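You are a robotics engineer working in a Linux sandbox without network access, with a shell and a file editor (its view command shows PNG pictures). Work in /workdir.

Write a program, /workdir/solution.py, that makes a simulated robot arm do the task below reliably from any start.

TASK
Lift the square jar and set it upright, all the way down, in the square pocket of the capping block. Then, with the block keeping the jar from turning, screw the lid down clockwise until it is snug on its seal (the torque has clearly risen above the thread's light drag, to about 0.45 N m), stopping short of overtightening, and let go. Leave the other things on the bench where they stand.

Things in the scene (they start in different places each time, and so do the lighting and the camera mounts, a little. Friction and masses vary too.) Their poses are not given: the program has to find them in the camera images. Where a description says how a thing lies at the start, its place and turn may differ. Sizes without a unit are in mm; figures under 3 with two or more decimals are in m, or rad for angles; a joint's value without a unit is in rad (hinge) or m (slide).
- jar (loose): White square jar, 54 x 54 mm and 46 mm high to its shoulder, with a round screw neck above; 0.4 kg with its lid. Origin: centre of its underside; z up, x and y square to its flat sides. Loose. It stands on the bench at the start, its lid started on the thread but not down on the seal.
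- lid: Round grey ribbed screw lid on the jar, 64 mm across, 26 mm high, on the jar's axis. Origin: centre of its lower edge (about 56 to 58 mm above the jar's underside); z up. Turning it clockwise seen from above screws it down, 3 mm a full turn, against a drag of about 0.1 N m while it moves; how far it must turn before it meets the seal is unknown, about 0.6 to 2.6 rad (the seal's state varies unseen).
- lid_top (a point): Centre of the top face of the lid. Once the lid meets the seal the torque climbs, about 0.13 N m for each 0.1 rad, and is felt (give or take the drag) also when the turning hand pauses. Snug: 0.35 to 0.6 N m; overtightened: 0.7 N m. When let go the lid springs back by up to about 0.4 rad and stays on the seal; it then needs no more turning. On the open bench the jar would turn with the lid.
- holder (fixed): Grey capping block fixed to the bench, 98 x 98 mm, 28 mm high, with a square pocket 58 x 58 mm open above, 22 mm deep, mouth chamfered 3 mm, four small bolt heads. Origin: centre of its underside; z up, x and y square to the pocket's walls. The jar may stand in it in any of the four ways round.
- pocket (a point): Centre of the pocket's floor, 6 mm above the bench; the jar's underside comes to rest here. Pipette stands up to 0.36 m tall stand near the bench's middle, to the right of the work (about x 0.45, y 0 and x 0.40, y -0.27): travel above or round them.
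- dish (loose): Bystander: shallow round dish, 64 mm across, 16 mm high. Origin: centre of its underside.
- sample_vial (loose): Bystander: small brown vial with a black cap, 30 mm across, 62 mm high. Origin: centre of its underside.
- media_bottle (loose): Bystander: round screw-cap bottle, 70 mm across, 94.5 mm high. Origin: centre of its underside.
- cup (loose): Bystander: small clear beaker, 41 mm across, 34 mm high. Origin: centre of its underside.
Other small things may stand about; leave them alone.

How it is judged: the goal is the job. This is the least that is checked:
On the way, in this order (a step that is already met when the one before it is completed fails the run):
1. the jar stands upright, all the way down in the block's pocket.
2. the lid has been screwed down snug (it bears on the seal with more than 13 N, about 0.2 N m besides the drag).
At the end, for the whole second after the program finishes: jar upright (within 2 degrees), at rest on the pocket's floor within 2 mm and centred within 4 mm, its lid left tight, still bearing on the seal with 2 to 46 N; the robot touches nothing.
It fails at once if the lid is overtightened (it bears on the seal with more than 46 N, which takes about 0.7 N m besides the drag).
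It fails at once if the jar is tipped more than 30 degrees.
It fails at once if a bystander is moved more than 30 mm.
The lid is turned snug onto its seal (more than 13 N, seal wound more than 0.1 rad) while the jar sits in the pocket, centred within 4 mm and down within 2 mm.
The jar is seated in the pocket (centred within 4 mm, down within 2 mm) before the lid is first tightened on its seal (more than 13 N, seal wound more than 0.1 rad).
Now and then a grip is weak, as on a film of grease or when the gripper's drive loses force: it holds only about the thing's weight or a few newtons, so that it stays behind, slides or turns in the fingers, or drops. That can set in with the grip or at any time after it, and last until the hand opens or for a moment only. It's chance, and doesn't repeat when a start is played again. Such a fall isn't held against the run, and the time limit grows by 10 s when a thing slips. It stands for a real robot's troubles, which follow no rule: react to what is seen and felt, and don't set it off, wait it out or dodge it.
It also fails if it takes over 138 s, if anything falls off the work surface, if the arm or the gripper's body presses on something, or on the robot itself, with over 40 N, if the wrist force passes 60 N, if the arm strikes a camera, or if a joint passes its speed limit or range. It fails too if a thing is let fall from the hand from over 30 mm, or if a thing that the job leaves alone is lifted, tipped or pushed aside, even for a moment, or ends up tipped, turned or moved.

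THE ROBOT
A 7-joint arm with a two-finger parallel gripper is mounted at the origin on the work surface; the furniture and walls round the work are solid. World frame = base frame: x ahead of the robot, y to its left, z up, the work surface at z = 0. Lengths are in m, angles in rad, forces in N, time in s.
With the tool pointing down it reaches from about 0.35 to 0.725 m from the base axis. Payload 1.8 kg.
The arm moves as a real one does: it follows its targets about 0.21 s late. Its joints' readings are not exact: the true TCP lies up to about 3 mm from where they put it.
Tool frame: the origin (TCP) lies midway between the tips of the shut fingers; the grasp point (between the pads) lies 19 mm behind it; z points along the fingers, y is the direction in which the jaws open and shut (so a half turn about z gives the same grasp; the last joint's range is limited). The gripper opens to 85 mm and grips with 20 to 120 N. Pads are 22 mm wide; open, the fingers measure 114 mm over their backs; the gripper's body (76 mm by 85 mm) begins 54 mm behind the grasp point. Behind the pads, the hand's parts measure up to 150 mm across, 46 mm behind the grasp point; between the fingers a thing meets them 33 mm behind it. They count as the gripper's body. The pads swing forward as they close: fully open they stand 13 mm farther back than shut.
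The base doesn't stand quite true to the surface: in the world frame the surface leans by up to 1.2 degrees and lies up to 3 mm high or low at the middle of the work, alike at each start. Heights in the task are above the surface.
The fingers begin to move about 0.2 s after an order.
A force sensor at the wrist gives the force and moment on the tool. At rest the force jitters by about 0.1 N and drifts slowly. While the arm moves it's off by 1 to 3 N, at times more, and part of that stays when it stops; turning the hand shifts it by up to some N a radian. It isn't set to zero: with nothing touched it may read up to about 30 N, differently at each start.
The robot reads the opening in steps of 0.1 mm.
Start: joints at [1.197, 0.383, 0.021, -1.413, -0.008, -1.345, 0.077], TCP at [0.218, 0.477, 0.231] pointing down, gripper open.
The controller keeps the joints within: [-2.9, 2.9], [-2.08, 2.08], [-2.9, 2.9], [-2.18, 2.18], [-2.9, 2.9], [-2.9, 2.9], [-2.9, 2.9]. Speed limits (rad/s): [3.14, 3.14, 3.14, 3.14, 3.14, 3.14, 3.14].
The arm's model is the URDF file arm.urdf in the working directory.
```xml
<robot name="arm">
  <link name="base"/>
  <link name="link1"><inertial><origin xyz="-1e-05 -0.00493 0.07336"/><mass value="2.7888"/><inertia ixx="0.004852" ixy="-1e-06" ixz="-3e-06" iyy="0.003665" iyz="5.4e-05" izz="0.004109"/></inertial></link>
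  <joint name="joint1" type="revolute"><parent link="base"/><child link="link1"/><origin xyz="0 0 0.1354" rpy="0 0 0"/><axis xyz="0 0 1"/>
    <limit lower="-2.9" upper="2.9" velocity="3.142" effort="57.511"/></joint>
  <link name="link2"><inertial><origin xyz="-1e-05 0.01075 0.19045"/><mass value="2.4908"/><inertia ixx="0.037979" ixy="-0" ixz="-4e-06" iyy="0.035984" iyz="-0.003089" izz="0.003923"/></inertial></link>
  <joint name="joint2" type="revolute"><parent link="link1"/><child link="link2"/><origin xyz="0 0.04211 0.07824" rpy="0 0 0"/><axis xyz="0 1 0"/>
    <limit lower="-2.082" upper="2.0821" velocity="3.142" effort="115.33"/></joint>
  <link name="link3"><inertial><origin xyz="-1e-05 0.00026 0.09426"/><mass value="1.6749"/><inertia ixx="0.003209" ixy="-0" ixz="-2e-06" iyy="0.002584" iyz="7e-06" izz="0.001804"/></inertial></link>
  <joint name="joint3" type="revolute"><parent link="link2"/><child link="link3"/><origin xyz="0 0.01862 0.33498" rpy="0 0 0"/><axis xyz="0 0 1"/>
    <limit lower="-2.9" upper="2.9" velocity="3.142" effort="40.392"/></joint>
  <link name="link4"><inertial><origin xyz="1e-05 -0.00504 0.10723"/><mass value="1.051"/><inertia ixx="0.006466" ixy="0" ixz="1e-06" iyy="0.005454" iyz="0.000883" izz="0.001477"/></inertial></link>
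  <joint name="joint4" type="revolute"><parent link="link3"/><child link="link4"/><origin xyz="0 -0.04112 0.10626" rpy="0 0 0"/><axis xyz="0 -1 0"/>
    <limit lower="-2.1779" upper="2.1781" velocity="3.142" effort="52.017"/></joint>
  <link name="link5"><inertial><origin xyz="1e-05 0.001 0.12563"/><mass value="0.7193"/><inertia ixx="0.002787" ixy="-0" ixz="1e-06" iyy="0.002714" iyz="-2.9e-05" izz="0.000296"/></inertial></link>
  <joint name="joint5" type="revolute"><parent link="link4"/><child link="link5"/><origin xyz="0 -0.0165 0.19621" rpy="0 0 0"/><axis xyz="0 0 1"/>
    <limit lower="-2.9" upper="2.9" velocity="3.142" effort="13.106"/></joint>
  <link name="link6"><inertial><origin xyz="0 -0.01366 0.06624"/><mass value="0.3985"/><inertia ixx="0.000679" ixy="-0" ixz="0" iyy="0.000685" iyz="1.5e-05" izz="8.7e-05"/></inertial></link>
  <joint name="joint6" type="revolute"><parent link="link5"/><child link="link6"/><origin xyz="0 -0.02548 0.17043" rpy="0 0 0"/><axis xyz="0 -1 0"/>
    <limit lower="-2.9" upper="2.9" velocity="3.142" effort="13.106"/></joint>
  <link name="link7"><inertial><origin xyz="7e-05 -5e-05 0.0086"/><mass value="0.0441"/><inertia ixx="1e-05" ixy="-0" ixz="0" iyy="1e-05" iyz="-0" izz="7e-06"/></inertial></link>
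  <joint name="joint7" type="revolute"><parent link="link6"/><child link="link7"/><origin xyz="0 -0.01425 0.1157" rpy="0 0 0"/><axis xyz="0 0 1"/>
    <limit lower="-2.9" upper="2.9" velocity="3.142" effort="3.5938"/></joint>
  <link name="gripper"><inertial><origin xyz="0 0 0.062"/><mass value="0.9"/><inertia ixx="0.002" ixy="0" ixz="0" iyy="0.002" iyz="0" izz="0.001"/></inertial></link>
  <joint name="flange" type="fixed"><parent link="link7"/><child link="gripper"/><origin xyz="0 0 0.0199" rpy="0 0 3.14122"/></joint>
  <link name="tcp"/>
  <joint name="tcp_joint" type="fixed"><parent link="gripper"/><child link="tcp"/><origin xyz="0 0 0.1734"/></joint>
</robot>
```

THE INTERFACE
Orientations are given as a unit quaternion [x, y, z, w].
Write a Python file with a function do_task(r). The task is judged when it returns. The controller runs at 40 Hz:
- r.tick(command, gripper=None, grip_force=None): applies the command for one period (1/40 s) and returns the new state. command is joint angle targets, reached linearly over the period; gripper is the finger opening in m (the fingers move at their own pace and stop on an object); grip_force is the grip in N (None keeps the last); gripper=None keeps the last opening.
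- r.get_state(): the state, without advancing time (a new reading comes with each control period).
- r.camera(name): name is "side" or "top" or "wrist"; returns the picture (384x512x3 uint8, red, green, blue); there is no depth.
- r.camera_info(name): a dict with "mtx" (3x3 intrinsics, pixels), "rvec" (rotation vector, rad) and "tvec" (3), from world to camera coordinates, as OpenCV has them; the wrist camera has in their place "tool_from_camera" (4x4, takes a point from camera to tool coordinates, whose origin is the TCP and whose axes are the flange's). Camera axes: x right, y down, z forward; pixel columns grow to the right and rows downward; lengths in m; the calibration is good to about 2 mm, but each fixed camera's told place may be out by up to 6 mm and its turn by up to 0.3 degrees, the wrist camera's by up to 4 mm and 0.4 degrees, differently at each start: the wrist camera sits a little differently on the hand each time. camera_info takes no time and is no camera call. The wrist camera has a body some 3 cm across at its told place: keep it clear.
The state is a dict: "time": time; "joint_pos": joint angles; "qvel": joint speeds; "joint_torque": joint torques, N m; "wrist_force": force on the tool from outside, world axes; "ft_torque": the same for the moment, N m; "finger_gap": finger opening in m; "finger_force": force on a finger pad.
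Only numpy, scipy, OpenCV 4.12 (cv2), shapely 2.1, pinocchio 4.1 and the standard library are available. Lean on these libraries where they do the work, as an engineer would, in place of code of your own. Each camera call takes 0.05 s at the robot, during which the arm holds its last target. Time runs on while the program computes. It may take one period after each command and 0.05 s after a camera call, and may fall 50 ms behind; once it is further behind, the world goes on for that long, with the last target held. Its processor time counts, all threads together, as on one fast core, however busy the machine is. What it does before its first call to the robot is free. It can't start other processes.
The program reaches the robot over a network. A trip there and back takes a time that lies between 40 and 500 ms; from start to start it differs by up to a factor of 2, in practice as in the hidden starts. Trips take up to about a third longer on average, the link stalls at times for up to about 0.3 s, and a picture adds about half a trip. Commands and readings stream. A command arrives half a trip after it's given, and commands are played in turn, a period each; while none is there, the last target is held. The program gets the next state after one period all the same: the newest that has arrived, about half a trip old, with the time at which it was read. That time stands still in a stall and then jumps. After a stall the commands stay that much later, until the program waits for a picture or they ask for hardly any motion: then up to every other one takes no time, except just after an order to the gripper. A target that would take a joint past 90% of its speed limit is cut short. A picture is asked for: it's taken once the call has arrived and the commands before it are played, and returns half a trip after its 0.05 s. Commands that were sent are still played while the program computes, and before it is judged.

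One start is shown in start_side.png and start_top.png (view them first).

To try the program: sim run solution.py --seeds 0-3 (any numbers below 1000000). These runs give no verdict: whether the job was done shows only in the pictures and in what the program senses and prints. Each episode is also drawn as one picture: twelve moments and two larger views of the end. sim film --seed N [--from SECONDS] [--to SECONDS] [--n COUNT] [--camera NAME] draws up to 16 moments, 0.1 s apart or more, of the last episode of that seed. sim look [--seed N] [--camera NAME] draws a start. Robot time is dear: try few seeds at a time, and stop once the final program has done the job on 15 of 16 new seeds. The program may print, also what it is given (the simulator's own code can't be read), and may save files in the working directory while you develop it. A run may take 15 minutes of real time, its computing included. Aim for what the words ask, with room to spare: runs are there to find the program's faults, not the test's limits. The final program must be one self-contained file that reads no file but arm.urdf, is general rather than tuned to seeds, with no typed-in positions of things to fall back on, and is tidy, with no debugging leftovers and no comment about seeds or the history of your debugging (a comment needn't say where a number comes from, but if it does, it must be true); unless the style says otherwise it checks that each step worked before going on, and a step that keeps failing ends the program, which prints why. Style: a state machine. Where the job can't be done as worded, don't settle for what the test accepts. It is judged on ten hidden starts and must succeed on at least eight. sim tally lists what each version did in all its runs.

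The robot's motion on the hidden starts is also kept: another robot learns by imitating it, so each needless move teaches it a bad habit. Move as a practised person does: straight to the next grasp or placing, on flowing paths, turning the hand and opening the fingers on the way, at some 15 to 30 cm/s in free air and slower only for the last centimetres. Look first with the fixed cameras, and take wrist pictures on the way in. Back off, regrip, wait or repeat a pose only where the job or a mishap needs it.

View /workdir/start_side.png

View /workdir/start_top.png

```bash
cd /workdir; ls -la; sim --help; sim run --help; sim look --help; sim film --help; nproc; python3 -c "import matplotlib; print('mpl')"
```

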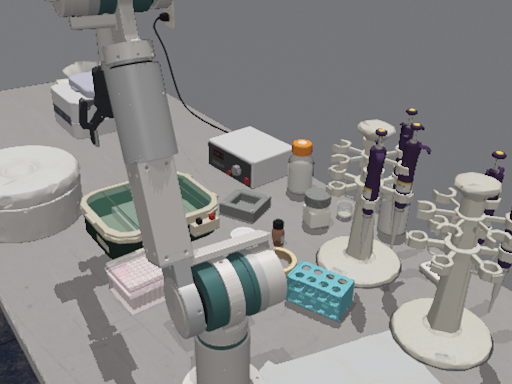

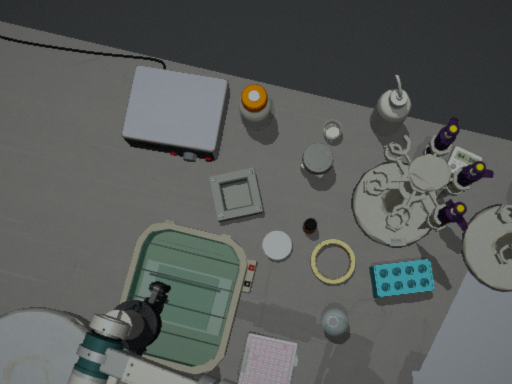

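```text
total 520
drwxr-xr-x  3 agent agent   4096 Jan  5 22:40 .
drwxr-xr-x 23 root  root    4096 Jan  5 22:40 ..
-rw-r--r--  1 agent agent   3451 Jan  1  1970 arm.urdf
drwxr-xr-x  2 agent agent   4096 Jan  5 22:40 pics
-rw-r--r--  1 agent agent 239374 Jan  1  1970 start_side.png
-rw-r--r--  1 agent agent 272632 Jan  1  1970 start_top.png
usage: sim [-h] {run,look,film,tally} ...

positional arguments:
  {run,look,film,tally}

options:
  -h, --help            show this help message and exit
usage: sim run [-h] [--seeds SEEDS] [--film] program

positional arguments:
  program

options:
  -h, --help     show this help message and exit
  --seeds SEEDS
  --film
usage: sim look [-h] [--seed SEED] [--camera CAMERA]

options:
  -h, --help       show this help message and exit
  --seed SEED
  --camera CAMERA
usage: sim film [-h] [--seed SEED] [--from START] [--to STOP] [--n N]
                [--camera CAMERA]

options:
  -h, --help       show this help message and exit
  --seed SEED
  --from START
  --to STOP
  --n N
  --camera CAMERA
4
Traceback (most recent call last):
  File "<string>", line 1, in <module>
    import matplotlib; print('mpl')
    ^^^^^^^^^^^^^^^^^
ModuleNotFoundError: No module named 'matplotlib'
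```

```bash
cd /workdir; ls pics; for s in 1 2 3; do sim look --seed $s; done; sim look --seed 1 --camera wrist; sim look --seed 1 --camera top; ls pics; sim tally
```

```text
picture: /workdir/pics/look_1.png
picture: /workdir/pics/look_2.png
picture: /workdir/pics/look_3.png
picture: /workdir/pics/look_4.png
picture: /workdir/pics/look_5.png
look_1.png
look_2.png
look_3.png
look_4.png
look_5.png
no runs yet
```

View /workdir/pics/look_1.png

View /workdir/pics/look_2.png

View /workdir/pics/look_4.png

View /workdir/pics/look_5.png

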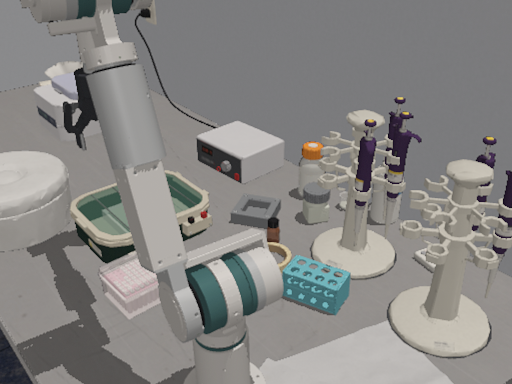

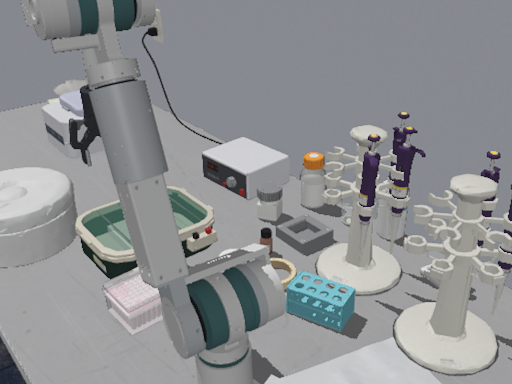

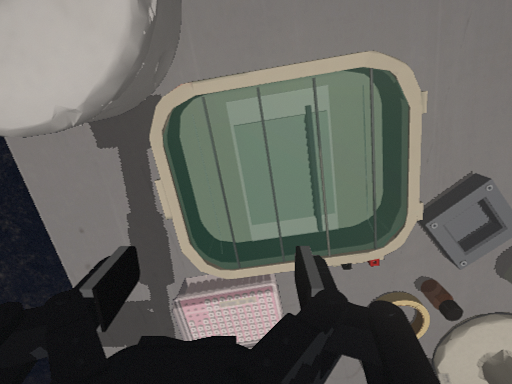

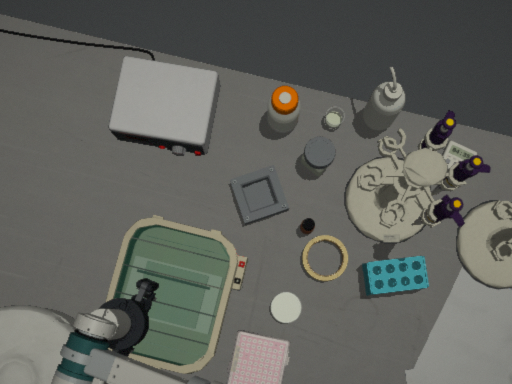

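```bash
cd /workdir; mkdir -p data; cat > probe.py <<'E'
import numpy as np, pickle, time, os
def do_task(r):
    d={'s':r.get_state()}
    for c in ('top','side','wrist'):
        d[c]=r.camera(c); d[c+'_i']=r.camera_info(c); print(c, r.get_state()['time'])
    print(d['s']); 
    for c in ('top','side','wrist'): print(d[c+'_i'])
    n='data/p_%08.5f.pkl'%abs(np.ravel(d['top_i']['tvec'])[0]); print(n)
    pickle.dump(d,open(n,'wb'))
E
time sim run probe.py --seeds 0-7 > probe.log; head -60 probe.log; grep -E "seed|data/" probe.log; ls data
```

```text
seed 0: ran (2.72 s)
  peaks (forces smoothed over 0.04 s; joint_speed as a share of its limit): {'wrist_N': 0.66, 'joint_speed': 0.02}
  printed:
    top 0.3167
    side 0.8083
    wrist 1.2833
    {'time': 0.0, 'joint_pos': array([ 1.20018506,  0.38882118,  0.02604923, -1.417215  ,  0.00358828,
           -1.34289782,  0.07782235]), 'qvel': array([-0.01181001,  0.0078498 , -0.0060118 , -0.00663366,  0.06822309,
            0.01861646,  0.00054715]), 'joint_torque': array([-5.42183227e-01, -1.74131902e+01, -8.40869276e-01,  7.35492522e+00,
           -3.95814487e-01, -2.10730427e-02,  6.15391168e-03]), 'wrist_force': array([ 2.32018452,  4.15484543, -6.93993843]), 'ft_torque': array([ 0.0959151 , -0.13473653, -0.05009633]), 'finger_force': 0.0, 'finger_gap': 0.085432}
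    {'mtx': array([[651.57976684,   0.        , 267.58677632],
           [  0.        , 651.57976684, 206.53900413],
           [  0.        ,   0.        ,   1.        ]]), 'rvec': array([ 2.13310947, -2.12803974,  0.18028972]), 'tvec': array([0.28009966, 0.46692228, 1.31356843])}
    {'mtx': array([[557.92719569,   0.        , 258.14936293],
           [  0.        , 557.92719569, 199.87728294],
           [  0.        ,   0.        ,   1.        ]]), 'rvec': array([ 1.88402959, -0.99135729,  0.5434163 ]), 'tvec': array([-0.0483792 ,  0.3173137 ,  0.91395099])}
    {'mtx': array([[272.15147086,   0.        , 258.12277211],
           [  0.        , 272.15147086, 189.31519568],
           [  0.        ,   0.        ,   1.        ]]), 'tool_from_camera': array([[-1.67843453e-04, -9.47644905e-01, -3.19326017e-01,
             8.33468291e-02],
           [ 9.99999983e-01, -1.34586656e-04, -1.26212988e-04,
             2.09273199e-02],
           [ 7.66280746e-05, -3.19326033e-01,  9.47644912e-01,
            -1.42646025e-01],
           [ 0.00000000e+00,  0.00000000e+00,  0.00000000e+00,
             1.00000000e+00]])}
    data/p_00.28010.pkl
seed 1: ran (3.26 s)
  peaks (forces smoothed over 0.04 s; joint_speed as a share of its limit): {'wrist_N': 0.66, 'joint_speed': 0.02}
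  printed:
    top 0.4333
    side 1.125
    wrist 1.775
    {'time': 0.0, 'joint_pos': array([ 1.20020475,  0.38883923,  0.02602176, -1.4172346 ,  0.00359384,
           -1.34284572,  0.07778342]), 'qvel': array([-0.01150174,  0.0086327 , -0.00198983, -0.00480995,  0.06848771,
            0.0170163 ,  0.00115111]), 'joint_torque': array([-5.41290678e-01, -1.74065488e+01, -8.37676507e-01,  7.36283108e+00,
           -3.89898402e-01, -1.85222754e-02,  6.04992503e-03]), 'wrist_force': array([ 0.53458595, -4.17807482, -1.79541562]), 'ft_torque': array([-0.0418147 ,  0.01008825, -0.0499776 ]), 'finger_force': 0.0, 'finger_gap': 0.085432}
    {'mtx': array([[651.57976684,   0.        , 267.58677632],
           [  0.        , 651.57976684, 206.53900413],
           [  0.        ,   0.        ,   1.        ]]), 'rvec': array([ 2.12468585, -2.16576296,  0.15850685]), 'tvec': array([0.2722728 , 0.42790084, 1.32148991])}
    {'mtx': array([[557.92719569,   0.        , 258.14936293],
           [  0.        , 557.92719569, 199.87728294],
           [  0.        ,   0.        ,   1.        ]]), 'rvec': array([ 1.92100574, -0.99540853,  0.53944359]), 'tvec': array([-0.06003821,  0.31483975,  0.92113841])}
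    {'mtx': array([[272.15147086,   0.        , 258.12277211],
           [  0.        , 272.15147086, 189.31519568],
           [  0.        ,   0.        ,   1.        ]]), 'tool_from_camera': array([[-1.67843453e-04, -9.47644905e-01, -3.19326017e-01,
             8.33466511e-02],
           [ 9.99999983e-01, -1.34586656e-04, -1.26212988e-04,
             2.09278341e-02],
           [ 7.66280746e-05, -3.19326033e-01,  9.47644912e-01,
            -1.42644351e-01],
           [ 0.00000000e+00,  0.00000000e+00,  0.00000000e+00,
             1.00000000e+00]])}
    data/p_00.27227.pkl
seed 2: ran (2.65 s)
  peaks (forces smoothed over 0.04 s; joint_speed as a share of its limit): {'wrist_N': 0.66, 'joint_speed': 0.02}
  printed:
    top 0.3083
    side 0.7667
    wrist 1.2083
seed 0: ran (2.72 s)
    data/p_00.28010.pkl
seed 1: ran (3.26 s)
    data/p_00.27227.pkl
seed 2: ran (2.65 s)
    data/p_00.28270.pkl
seed 3: ran (2.7 s)
    data/p_00.27464.pkl
seed 4: ran (3.43 s)
    data/p_00.27408.pkl
seed 5: ran (2.84 s)
    data/p_00.27457.pkl
seed 6: ran (3.03 s)
    data/p_00.24909.pkl
seed 7: ran (3.52 s)
    data/p_00.25143.pkl
p_00.24909.pkl
p_00.25143.pkl
p_00.27227.pkl
p_00.27408.pkl
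p_00.27457.pkl
p_00.27464.pkl
p_00.28010.pkl
p_00.28270.pkl

real	0m11.168s
user	0m0.022s
sys	0m0.004s
```

```bash
cd /workdir; i=0; for f in $(grep -o "data/p_.*pkl" probe.log); do mv $f data/s$i.pkl; i=$((i+1)); done
cat > rect.py <<'E'
import numpy as np, pickle, cv2
def rect(d,z,x0=.3,x1=.75,y0=-.05,y1=.45,res=.001,c='top'):
    xs=np.arange(x1,x0,-res); ys=np.arange(y1,y0,-res)
    X,Y=np.meshgrid(xs,ys,indexing='ij'); P=np.stack([X,Y,0*X+z],-1).reshape(-1,3)
    i=d[c+'_i']; R=cv2.Rodrigues(i['rvec'])[0]; p=(P@R.T+i['tvec'])@i['mtx'].T; uv=(p[:,:2]/p[:,2:]).reshape(X.shape+(2,)).astype('f4')
    return cv2.remap(d[c],uv[...,0],uv[...,1],cv2.INTER_CUBIC)
ims=[]
for s in range(8):
    d=pickle.load(open(f'data/s{s}.pkl','rb')); ims.append(np.clip(rect(d,.028)*1.5,0,255).astype('u1'))
    for c in ('top','side'):
        i=d[c+'_i']; R=cv2.Rodrigues(i['rvec'])[0]; print(c,(-R.T@i['tvec']).round(3),end=' ')
    print()
cv2.imwrite('pics/a.png',np.vstack([np.hstack(ims[:4]),np.hstack(ims[4:])])[...,::-1])
import pinocchio as pin
m=pin.buildModelFromUrdf('arm.urdf');D=m.createData();pin.framesForwardKinematics(m,D,d['s']['joint_pos']);print(D.oMf[m.getFrameId('tcp')])
for j in range(1,8): print(D.oMi[j].translation)
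E
python3 rect.py
```

View /workdir/pics/a.png

```text
top [0.235 0.277 1.375] side [-0.482 -0.429  0.722] 
top [0.235 0.267 1.37 ] side [-0.465 -0.424  0.745] 
top [0.221 0.259 1.399] side [-0.46  -0.429  0.74 ] 
top [0.237 0.259 1.394] side [-0.483 -0.432  0.737] 
top [0.237 0.265 1.367] side [-0.476 -0.423  0.746] 
top [0.212 0.265 1.397] side [-0.454 -0.434  0.731] 
top [0.22  0.246 1.398] side [-0.479 -0.434  0.746] 
top [0.236 0.276 1.367] side [-0.481 -0.448  0.716] 
  R =
   0.412015    0.911053  -0.0150388
   0.911139   -0.412092 -0.00228861
-0.00828243  -0.0127595   -0.999884
  p = 0.211181 0.479759 0.226447

[0.     0.     0.1354]
[-0.03925107  0.01525141  0.21364   ]
[-0.0106114   0.14036944  0.52361347]
[0.04265282 0.16395419 0.6215355 ]
[0.12255239 0.33797019 0.57565407]
[0.20243048 0.48531647 0.53560189]
[0.21408817 0.48020108 0.41972488]
```

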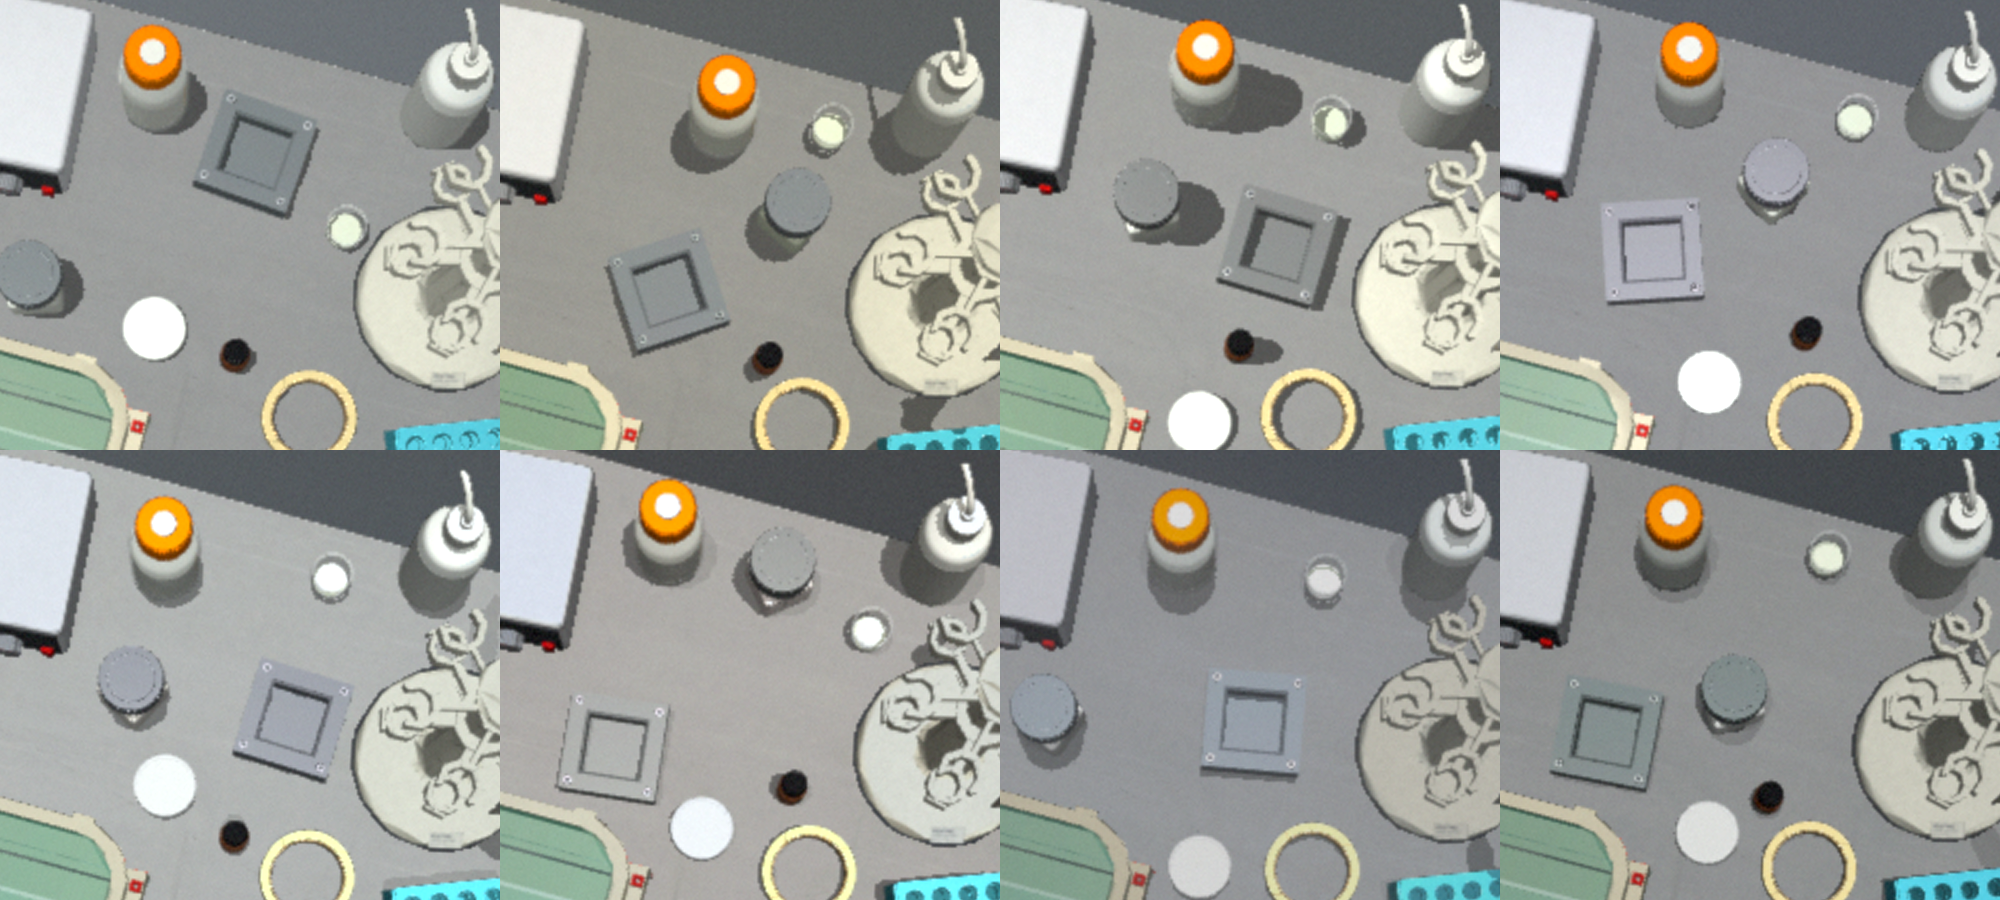

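```bash
cd /workdir; cat > z.py <<'E'
import numpy as np, pickle, cv2
ims=[]
for s in range(8):
    d=pickle.load(open(f'data/s{s}.pkl','rb')); ims.append(cv2.resize(d['side'][100:290,170:430],None,fx=2.5,fy=2.5,interpolation=cv2.INTER_CUBIC))
ims.append(cv2.resize(d['top'][80:270,250:510],None,fx=2.5,fy=2.5,interpolation=cv2.INTER_CUBIC))
cv2.imwrite('pics/a.png',np.vstack([np.hstack(ims[i:i+3]) for i in (0,3,6)])[...,::-1])
E
python3 z.py; time (for s in $(seq 10 39); do sim look --seed $s --camera top; done > looks.txt)
python3 - <<'E'
import cv2,numpy as np
fs=[l.split()[1] for l in open('/workdir/looks.txt')]
ims=[np.clip(cv2.imread(f)[50:330,110:440]*1.4,0,255).astype('u1') for f in fs]
cv2.imwrite('/workdir/pics/b.png',np.vstack([np.hstack(ims[i:i+6]) for i in range(0,30,6)]))
E
```

View /workdir/pics/a.png

View /workdir/pics/b.png

```text

real	1m16.262s
user	0m0.741s
sys	0m0.185s
```

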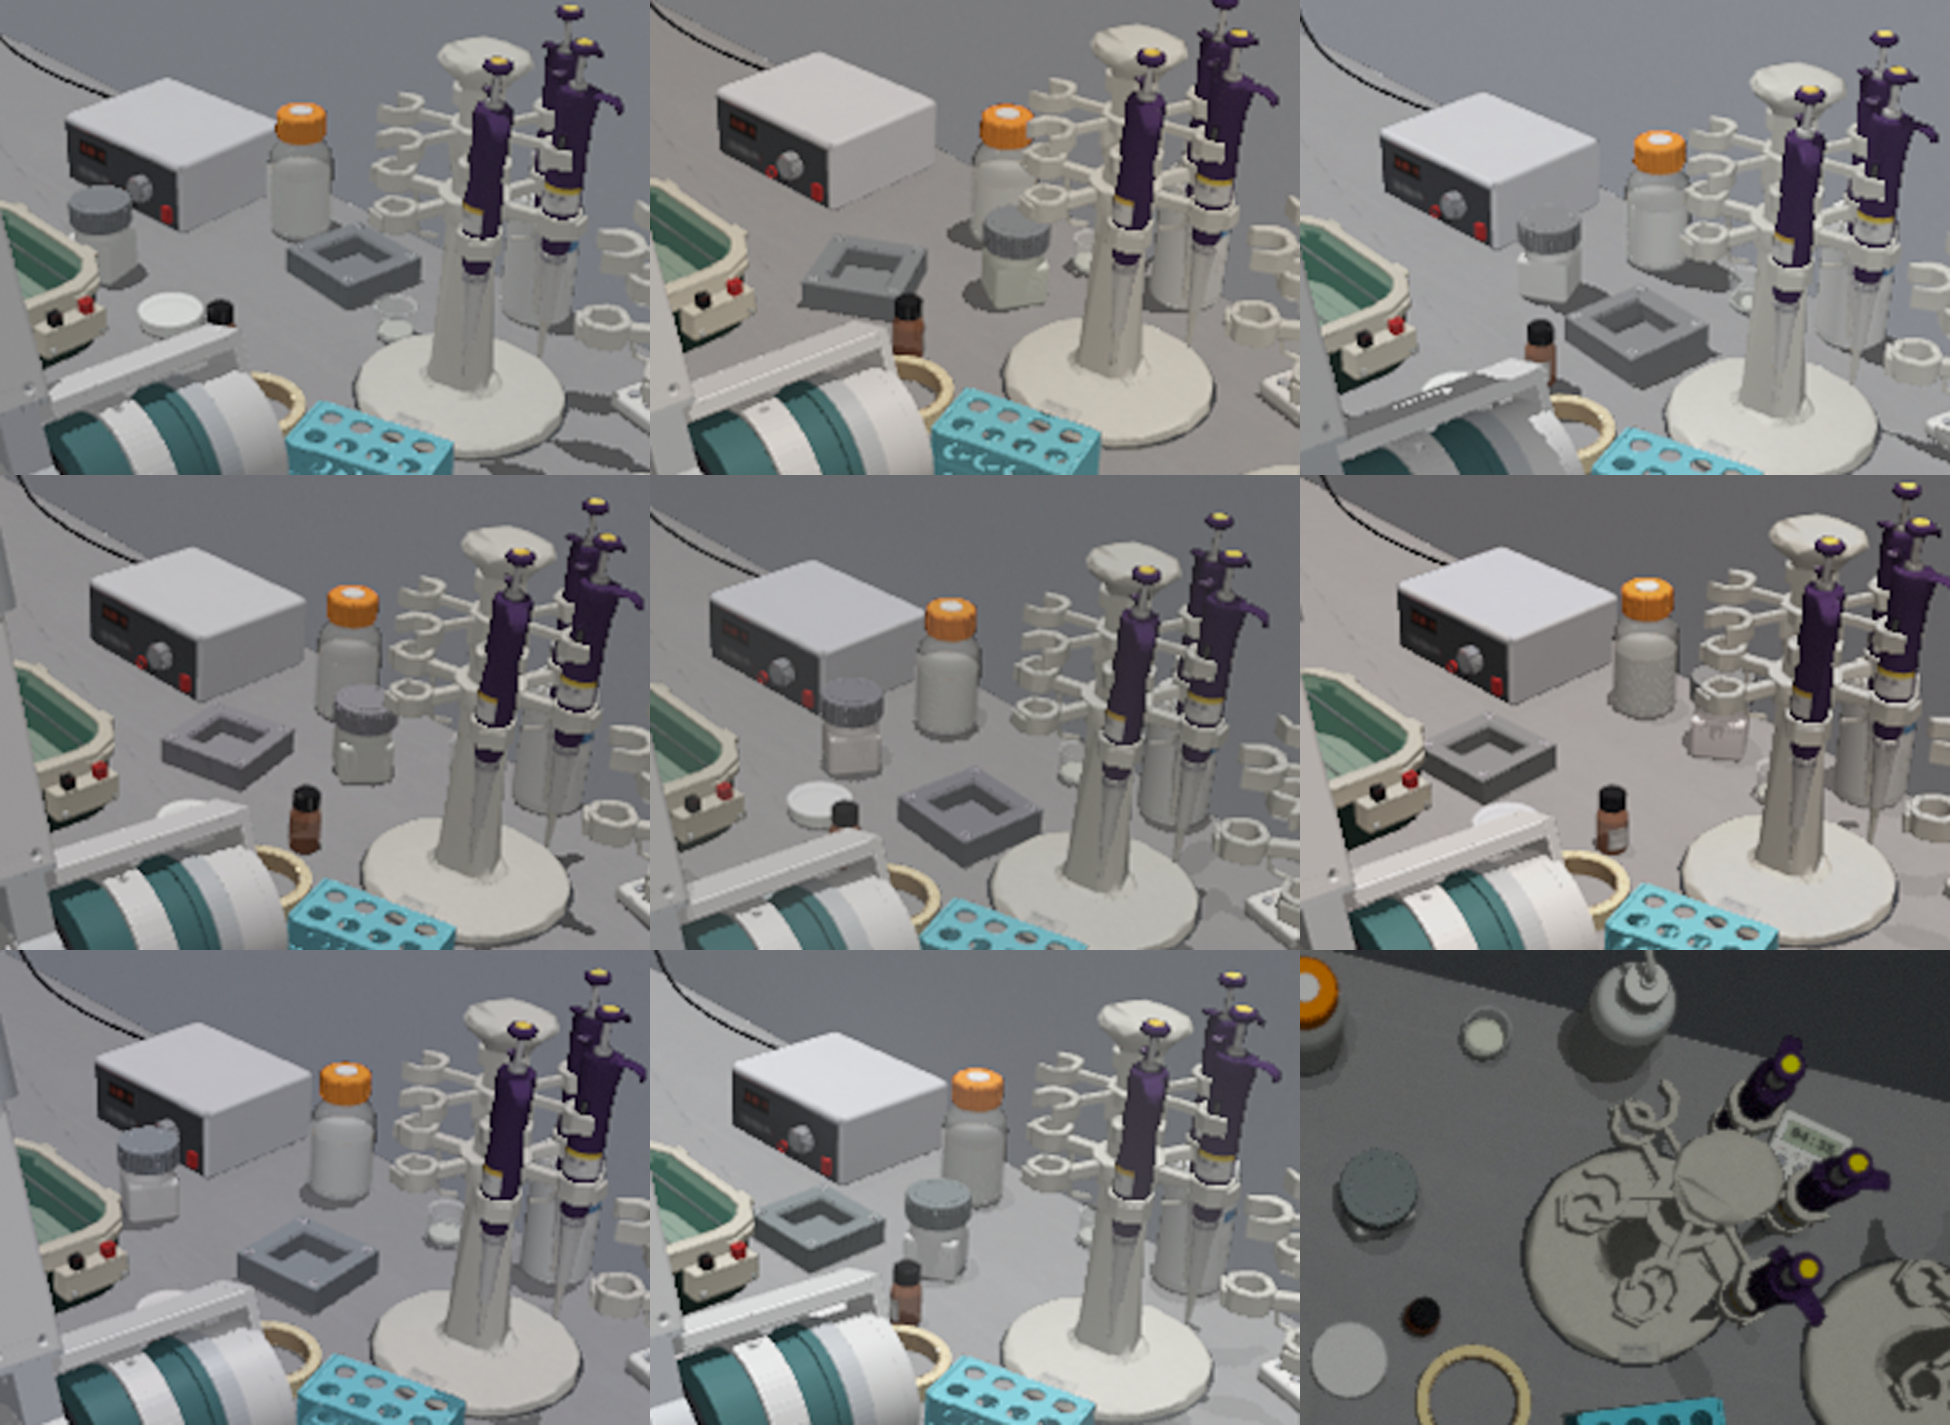

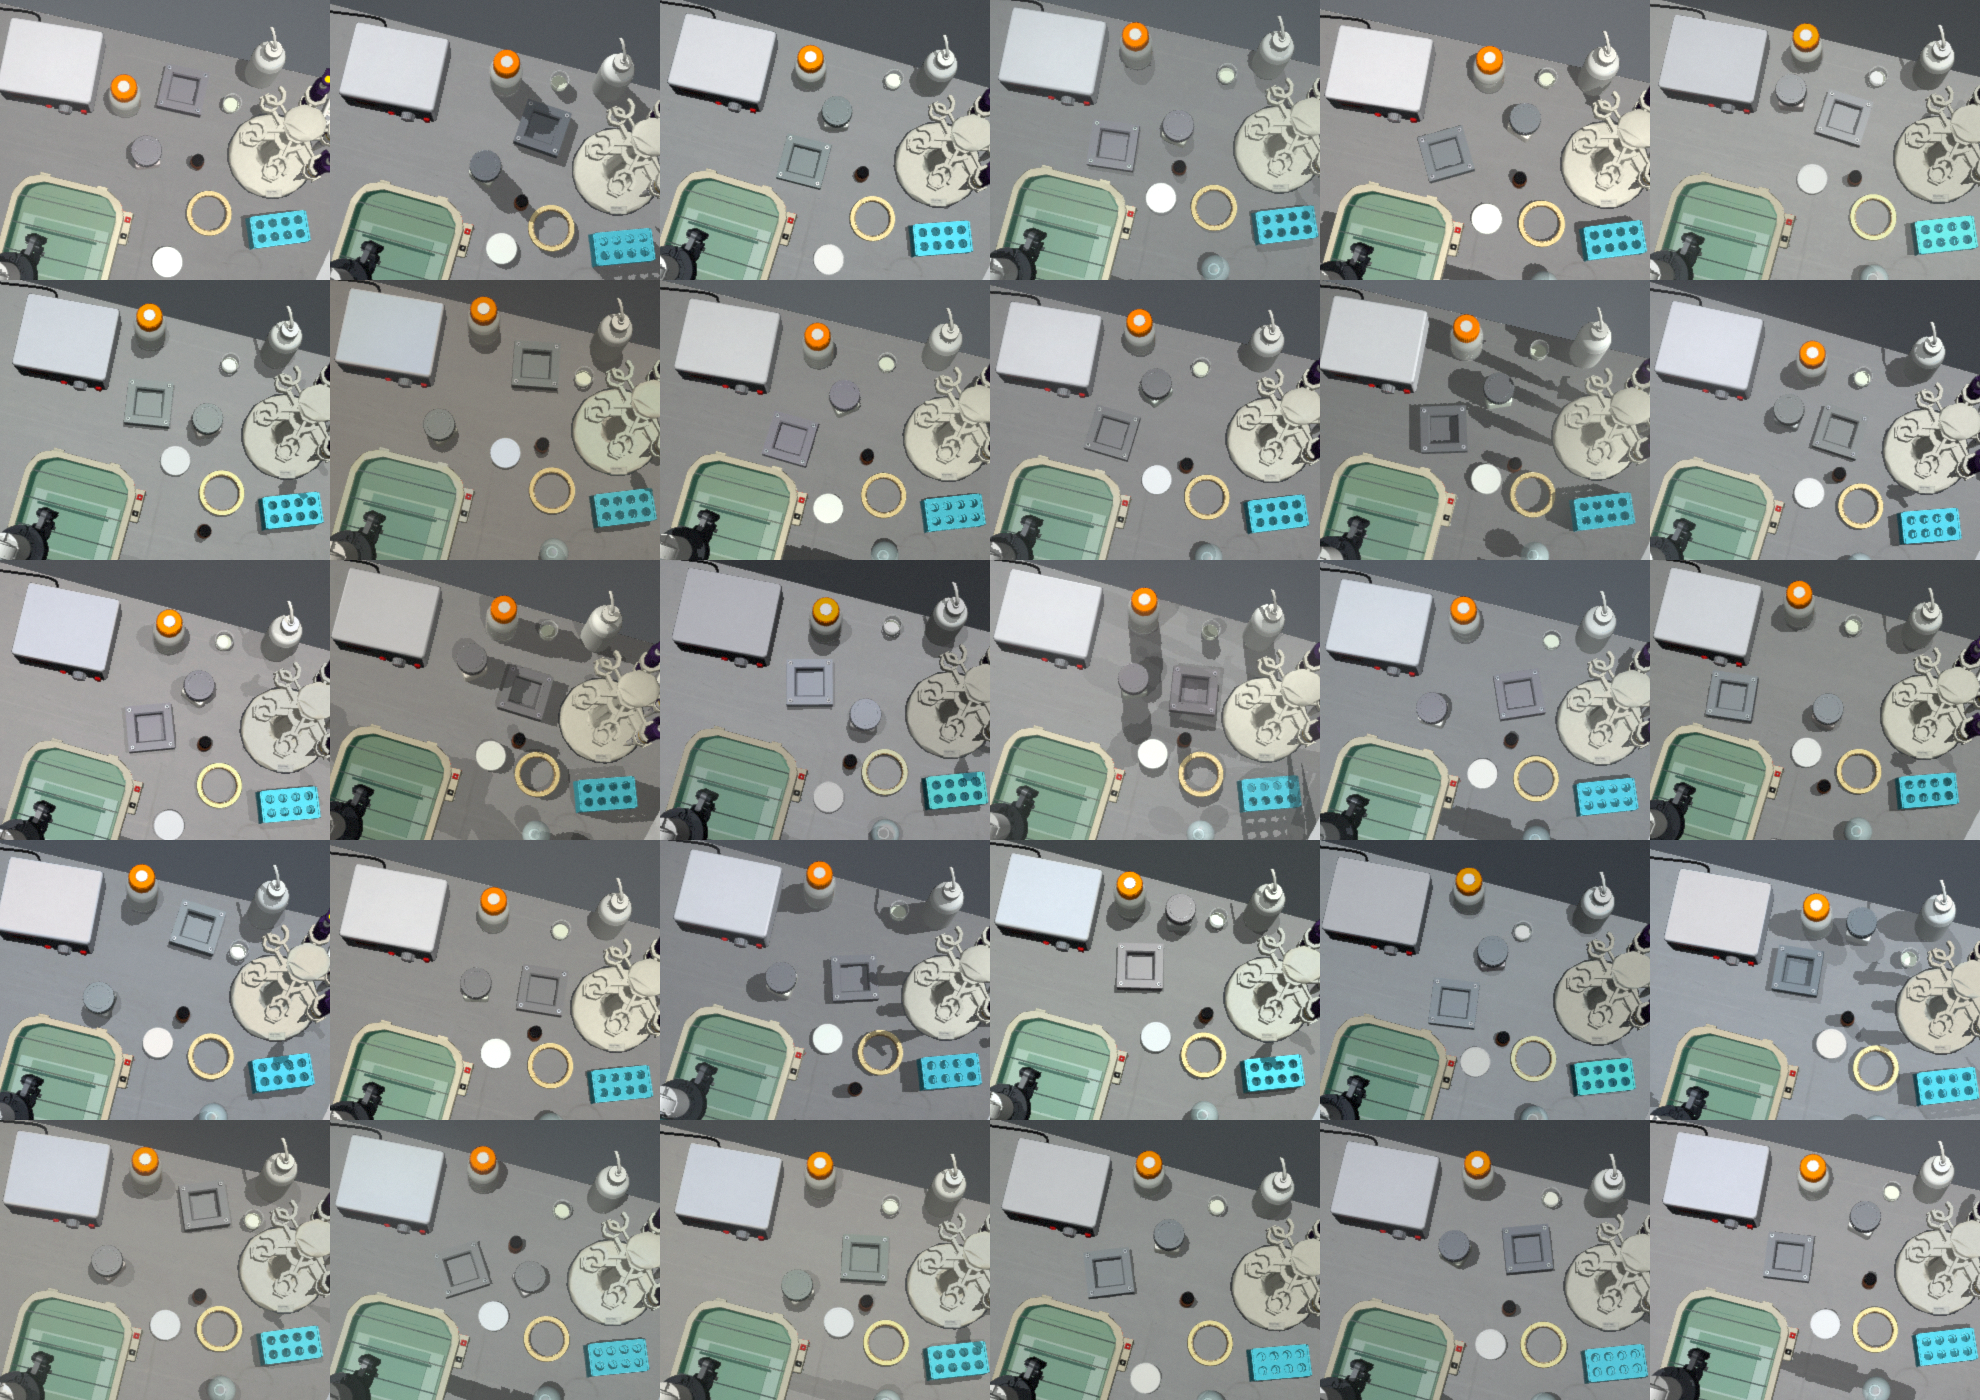

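```bash
cd /workdir; cat > base.py <<'E'
import cv2
import numpy as np
import pinocchio as pin
from scipy import ndimage, optimize
cv2.setNumThreads(1)
DT=1/40
def rot_z(a):
    c,s=np.cos(a),np.sin(a); return np.array([[c,-s,0],[s,c,0],[0,0,1.]])
class View:
    def __init__(s,image,K,T):
        s.image=image.astype('f4'); s.K=np.array(K); s.T=T
    def project(s,P):
        p=((P-s.T[:3,3])@s.T[:3,:3])@s.K.T; return p[...,:2]/p[...,2:]
    def sample(s,uv):
        uv=uv.astype('f4'); return cv2.remap(s.image,uv[...,0],uv[...,1],cv2.INTER_LINEAR,borderMode=cv2.BORDER_REPLICATE)
def fixed(im,i):
    T=np.eye(4); T[:3,:3]=cv2.Rodrigues(np.array(i['rvec']))[0]; T[:3,3]=i['tvec']; return View(im,i['mtx'],np.linalg.inv(T))
CELL=.002
GRID=np.stack(np.meshgrid(np.arange(.15,.8,CELL),np.arange(-.2,.7,CELL),indexing='ij'),-1)
def plan(v,z): return v.sample(v.project(np.dstack([GRID,np.full(GRID.shape[:2],z)])))
def field(im):
    L=np.log(im+10); gx=cv2.Scharr(L,-1,0,1)/32; gy=cv2.Scharr(L,-1,1,0)/32
    n=(gx*gx+gy*gy).mean(2)+.025**2
    return (gx*gx-gy*gy).mean(2)/n,(2*gx*gy).mean(2)/n
def match(f,P,N):
    h=int(np.abs(P).max()/CELL)+2; ij=np.rint(P/CELL).astype(int)+h; out=0
    for F,w in zip(f,(N[:,0]**2-N[:,1]**2,2*N[:,0]*N[:,1])):
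        k=np.zeros((2*h+1,2*h+1),'f4'); np.add.at(k,(ij[:,0],ij[:,1]),w/len(P)); out=out+cv2.filter2D(F,-1,k)
    return out
def coarse(v):
    im=plan(v,.028); f=field(im); best=(-1,)
    P=[];N=[]
    for h in (.049,.031,.029):
        for k in range(4):
            R=rot_z(k*np.pi/2)[:2,:2]
            for t in np.linspace(-h,h,30): P.append(R@[h,t]);N.append(R[:,0])
    P=np.array(P);N=np.array(N); al=-1
    for a in np.radians(np.arange(-45,45,6)):
        R=rot_z(a)[:2,:2]; s=match(f,P@R.T,N@R.T); ij=np.unravel_index(s.argmax(),s.shape); al=np.maximum(al,s)
        if s[ij]>best[0]: best=(s[ij],ij,a)
    hxy=GRID[best[1]]; h2=al[np.linalg.norm(GRID-hxy,axis=2)>.1].max()
    grey=np.median(im[np.linalg.norm(GRID-hxy,axis=2)<.048],axis=0)
    im=plan(v,.083); a=np.linspace(0,2*np.pi,200,endpoint=False); N=np.c_[np.cos(a),np.sin(a)]
    s=match(field(im),.0315*N,N)
    d=np.abs(np.log((cv2.blur(im,(15,15))+5)/(grey+5))).max(2)
    s=s-np.maximum(d-.2,0); s[np.linalg.norm(GRID-hxy,axis=2)<.06]=-1
    ij=np.unravel_index(s.argmax(),s.shape); l2=s[np.linalg.norm(GRID-GRID[ij],axis=2)>.03].max()
    print('holder',hxy.round(3),round(np.degrees(best[2])),'%.2f/%.2f'%(best[0],h2),'lid',GRID[ij].round(3),'%.2f/%.2f d%.2f'%(s[ij],l2,d[ij]))
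    return np.r_[hxy,best[2]],GRID[ij]
E
cat > t1.py <<'E'
from base import *
import pickle,time
for s in range(8):
    d=pickle.load(open(f'data/s{s}.pkl','rb')); v=fixed(d['top'],d['top_i']); t=time.time(); coarse(v)
    w=fixed(d['side'],d['side_i']); uv=[]
    for x in (v,w):
        h=cv2.cvtColor(x.image.astype('u1'),cv2.COLOR_RGB2HSV); m=cv2.inRange(h,(8,170,90),(25,255,255)); n,l,st,c=cv2.connectedComponentsWithStats(m); uv.append(c[1+st[1:,4].argmax()])
    X=cv2.triangulatePoints(v.K@np.linalg.inv(v.T)[:3],w.K@np.linalg.inv(w.T)[:3],uv[0],uv[1]); print('   cap',(X[:3]/X[3]).ravel().round(3),time.time()-t)
for a,b in (((1615-1300,1200-950),(1045-650,1058-950)),((1730-1300,1185-950),(1138-650,1017-950)),((1655-1300,972-950),(1160-650,1120-950))):
    X=cv2.triangulatePoints(v.K@np.linalg.inv(v.T)[:3],w.K@np.linalg.inv(w.T)[:3],np.array(a)/2.5+[250,80],np.array(b)/2.5+[170,100]); print((X[:3]/X[3]).ravel().round(3))
for l in open('looks.txt'): coarse(fixed(cv2.imread(l.split()[1])[...,::-1],d['top_i']))
E
python3 t1.py
```

```text
holder [0.6   0.196] -21 0.67/0.35 lid [0.328 0.146] 0.78/0.71 d0.16
   cap [0.663 0.3   0.112] 0.30783748626708984
holder [0.462 0.282] 15 0.61/0.36 lid [0.65 0.01] 0.89/0.73 d0.19
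   cap [0.64  0.223 0.114] 0.2969818115234375
holder [0.506 0.174] -15 0.70/0.42 lid [0.328 0.142] 0.85/0.70 d0.12
   cap [0.664 0.249 0.126] 0.289539098739624
holder [0.502 0.3  ] 3 0.74/0.38 lid [ 0.656 -0.002] 0.86/0.64 d0.04
   cap [0.666 0.262 0.119] 0.28914618492126465
holder [0.482 0.156] -15 0.63/0.39 lid [0.646 0.004] 0.89/0.75 d0.16
   cap [0.642 0.284 0.129] 0.27932167053222656
holder [0.452 0.34 ] -9 0.67/0.37 lid [0.654 0.002] 0.89/0.76 d0.02
   cap [0.656 0.282 0.125] 0.2905704975128174
holder [0.48  0.194] -3 0.61/0.38 lid [0.658 0.002] 0.89/0.75 d0.05
   cap [0.648 0.269 0.127] 0.2801392078399658
holder [0.47 0.34] -9 0.64/0.36 lid [0.658 0.002] 0.87/0.78 d0.18
   cap [0.65  0.273 0.139] 0.2788400650024414
[0.444 0.073 0.282]
[0.446 0.003 0.332]
[0.63  0.029 0.18 ]
holder [0.588 0.188] -15 0.58/0.38 lid [0.646 0.012] 0.81/0.81 d0.25
holder [0.508 0.13 ] -21 0.59/0.36 lid [0.42  0.252] 0.72/0.48 d0.22
holder [0.436 0.274] -15 0.67/0.42 lid [ 0.628 -0.012] 0.89/0.79 d0.20
holder [0.472 0.318] -9 0.62/0.38 lid [ 0.666 -0.026] 0.82/0.75 d0.16
holder [0.454 0.314] 15 0.64/0.40 lid [0.304 0.126] 0.81/0.68 d0.08
holder [0.53  0.166] -21 0.65/0.36 lid [ 0.646 -0.026] 0.89/0.75 d0.05
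holder [0.52  0.264] -9 0.59/0.39 lid [ 0.646 -0.022] 0.89/0.79 d0.07
holder [0.602 0.138] -3 0.58/0.36 lid [ 0.662 -0.022] 0.87/0.73 d0.16
holder [0.442 0.302] -15 0.61/0.39 lid [ 0.64  -0.022] 0.82/0.72 d0.24
holder [0.454 0.32 ] -15 0.64/0.39 lid [ 0.638 -0.004] 0.80/0.78 d0.25
holder [0.462 0.316] 3 0.73/0.39 lid [0.324 0.154] 0.72/0.69 d0.14
holder [0.458 0.176] -21 0.59/0.38 lid [ 0.612 -0.004] 0.89/0.84 d0.07
holder [0.422 0.262] 3 0.66/0.36 lid [ 0.614 -0.02 ] 0.91/0.83 d0.16
holder [0.498 0.166] -15 0.60/0.39 lid [0.326 0.154] 0.83/0.56 d0.06
holder [0.52 0.26] 3 0.66/0.39 lid [ 0.654 -0.032] 0.87/0.80 d0.23
holder [0.502 0.148] -9 0.66/0.38 lid [ 0.64  -0.006] 0.85/0.72 d0.16
holder [0.492 0.16 ] 9 0.61/0.39 lid [ 0.634 -0.008] 0.84/0.80 d0.26
holder [0.49  0.402] -9 0.69/0.38 lid [ 0.642 -0.002] 0.90/0.85 d0.09
holder [0.594 0.158] -15 0.65/0.39 lid [0.648 0.006] 0.87/0.81 d0.04
holder [0.458 0.13 ] -9 0.59/0.36 lid [ 0.62  -0.018] 0.80/0.77 d0.24
holder [0.486 0.168] 3 0.53/0.38 lid [ 0.644 -0.026] 0.88/0.72 d0.17
holder [0.512 0.262] -3 0.77/0.40 lid [ 0.64  -0.006] 0.91/0.87 d0.19
holder [0.432 0.294] -9 0.59/0.37 lid [ 0.634 -0.006] 0.91/0.75 d0.11
holder [0.502 0.266] -9 0.73/0.43 lid [0.292 0.122] 0.87/0.82 d0.16
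holder [0.6   0.144] 9 0.65/0.37 lid [ 0.662 -0.012] 0.91/0.80 d0.08
holder [0.464 0.302] 15 0.62/0.35 lid [ 0.634 -0.016] 0.88/0.78 d0.21
holder [0.484 0.144] -3 0.63/0.38 lid [ 0.628 -0.028] 0.88/0.83 d0.12
holder [0.456 0.328] 9 0.64/0.35 lid [ 0.622 -0.026] 0.89/0.80 d0.21
holder [0.504 0.142] 3 0.73/0.37 lid [ 0.628 -0.028] 0.85/0.80 d0.25
holder [0.488 0.284] -9 0.63/0.39 lid [ 0.656 -0.026] 0.84/0.81 d0.27
```

```bash
cd /workdir; python3 - <<'E'
s=open('base.py').read()
s=s.replace("""    d=np.abs(np.log((cv2.blur(im,(15,15))+5)/(grey+5))).max(2)
    s=s-np.maximum(d-.2,0);""","""    L=np.log((im+5)/(grey+5)); g=L.mean(2); tint=np.ptp(L,axis=2)
    def disc(x,r):
        n=2*int(r/CELL)+1; k=cv2.getStructuringElement(cv2.MORPH_ELLIPSE,(n,n)).astype('f4'); return cv2.filter2D(x,-1,k/k.sum())
    d=disc(g,.026); sd=np.sqrt(np.maximum(disc(g*g,.026)-d*d,0)); ti=disc(tint,.04)
    s=s-2*np.maximum(abs(d)-.1,0)-3*sd-2*ti;""")
s=s.replace("d%.2f'%(s[ij],l2,d[ij])","d%.2f sd%.2f ti%.2f'%(s[ij],l2,d[ij],sd[ij],ti[ij])")
open('base.py','w').write(s)
E
python3 t1.py | grep holder
```

```text
holder [0.6   0.196] -21 0.67/0.35 lid [0.468 0.418] 0.52/0.33 d0.06 sd0.02 ti0.03
holder [0.462 0.282] 15 0.61/0.36 lid [0.538 0.158] 0.50/0.29 d-0.00 sd0.01 ti0.04
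holder [0.506 0.174] -15 0.70/0.42 lid [0.546 0.302] 0.54/0.51 d0.03 sd0.02 ti0.01
holder [0.502 0.3  ] 3 0.74/0.38 lid [0.566 0.178] 0.51/0.16 d-0.04 sd0.03 ti0.02
holder [0.482 0.156] -15 0.63/0.39 lid [0.512 0.316] 0.50/0.41 d-0.01 sd0.03 ti0.03
holder [0.452 0.34 ] -9 0.67/0.37 lid [0.324 0.148] 0.49/0.48 d-0.03 sd0.01 ti0.12
holder [0.48  0.194] -3 0.61/0.38 lid [0.48  0.402] 0.50/0.38 d-0.01 sd0.02 ti0.03
holder [0.47 0.34] -9 0.64/0.36 lid [0.502 0.216] 0.50/0.40 d-0.02 sd0.02 ti0.03
holder [0.588 0.188] -15 0.58/0.38 lid [0.452 0.268] 0.46/0.44 d0.04 sd0.02 ti0.03
holder [0.508 0.13 ] -21 0.59/0.36 lid [0.42  0.252] 0.37/0.17 d0.21 sd0.02 ti0.04
holder [0.436 0.274] -15 0.67/0.42 lid [0.53  0.204] 0.43/0.38 d-0.02 sd0.03 ti0.03
holder [0.472 0.318] -9 0.62/0.38 lid [0.5   0.182] 0.48/0.41 d0.01 sd0.02 ti0.02
holder [0.454 0.314] 15 0.64/0.40 lid [0.516 0.15 ] 0.51/0.39 d-0.01 sd0.01 ti0.04
holder [0.53  0.166] -21 0.65/0.36 lid [0.314 0.122] 0.49/0.49 d-0.07 sd0.01 ti0.12
holder [0.52  0.264] -9 0.59/0.39 lid [0.322 0.124] 0.45/0.42 d-0.00 sd0.01 ti0.16
holder [0.602 0.138] -3 0.58/0.36 lid [0.466 0.344] 0.53/0.39 d0.04 sd0.02 ti0.02
holder [0.442 0.302] -15 0.61/0.39 lid [0.524 0.192] 0.40/0.29 d-0.02 sd0.02 ti0.03
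holder [0.454 0.32 ] -15 0.64/0.39 lid [0.548 0.228] 0.57/0.45 d-0.03 sd0.02 ti0.02
holder [0.462 0.316] 3 0.73/0.39 lid [0.536 0.202] 0.52/0.21 d-0.00 sd0.03 ti0.03
holder [0.458 0.176] -21 0.59/0.38 lid [0.296 0.15 ] 0.53/0.53 d0.01 sd0.01 ti0.14
holder [0.422 0.262] 3 0.66/0.36 lid [0.502 0.162] 0.56/0.49 d-0.04 sd0.02 ti0.03
holder [0.498 0.166] -15 0.60/0.39 lid [0.56  0.278] 0.40/0.19 d0.04 sd0.02 ti0.02
holder [0.52 0.26] 3 0.66/0.39 lid [0.442 0.154] 0.50/0.46 d0.00 sd0.02 ti0.04
holder [0.502 0.148] -9 0.66/0.38 lid [0.518 0.276] 0.62/0.18 d0.08 sd0.01 ti0.02
holder [0.492 0.16 ] 9 0.61/0.39 lid [0.458 0.34 ] 0.48/0.45 d0.01 sd0.02 ti0.02
holder [0.49  0.402] -9 0.69/0.38 lid [0.452 0.204] 0.44/0.41 d0.03 sd0.02 ti0.04
holder [0.594 0.158] -15 0.65/0.39 lid [0.314 0.146] 0.43/0.38 d-0.08 sd0.01 ti0.17
holder [0.458 0.13 ] -9 0.59/0.36 lid [0.468 0.27 ] 0.54/0.46 d-0.00 sd0.02 ti0.01
holder [0.486 0.168] 3 0.53/0.38 lid [0.478 0.318] 0.47/0.17 d-0.01 sd0.01 ti0.03
holder [0.512 0.262] -3 0.77/0.40 lid [0.316 0.142] 0.50/0.47 d-0.13 sd0.01 ti0.14
holder [0.432 0.294] -9 0.59/0.37 lid [0.532 0.214] 0.53/0.43 d-0.03 sd0.02 ti0.03
holder [0.502 0.266] -9 0.73/0.43 lid [0.592 0.136] 0.41/0.38 d-0.01 sd0.02 ti0.04
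holder [0.6   0.144] 9 0.65/0.37 lid [0.33  0.128] 0.50/0.46 d0.02 sd0.01 ti0.14
holder [0.464 0.302] 15 0.62/0.35 lid [0.438 0.162] 0.59/0.47 d-0.01 sd0.02 ti0.01
holder [0.484 0.144] -3 0.63/0.38 lid [0.424 0.288] 0.48/0.48 d0.01 sd0.02 ti0.03
holder [0.456 0.328] 9 0.64/0.35 lid [0.524 0.204] 0.53/0.40 d-0.03 sd0.02 ti0.03
holder [0.504 0.142] 3 0.73/0.37 lid [0.502 0.294] 0.56/0.37 d0.01 sd0.02 ti0.04
holder [0.488 0.284] -9 0.63/0.39 lid [0.562 0.128] 0.58/0.43 d-0.03 sd0.02 ti0.03
```

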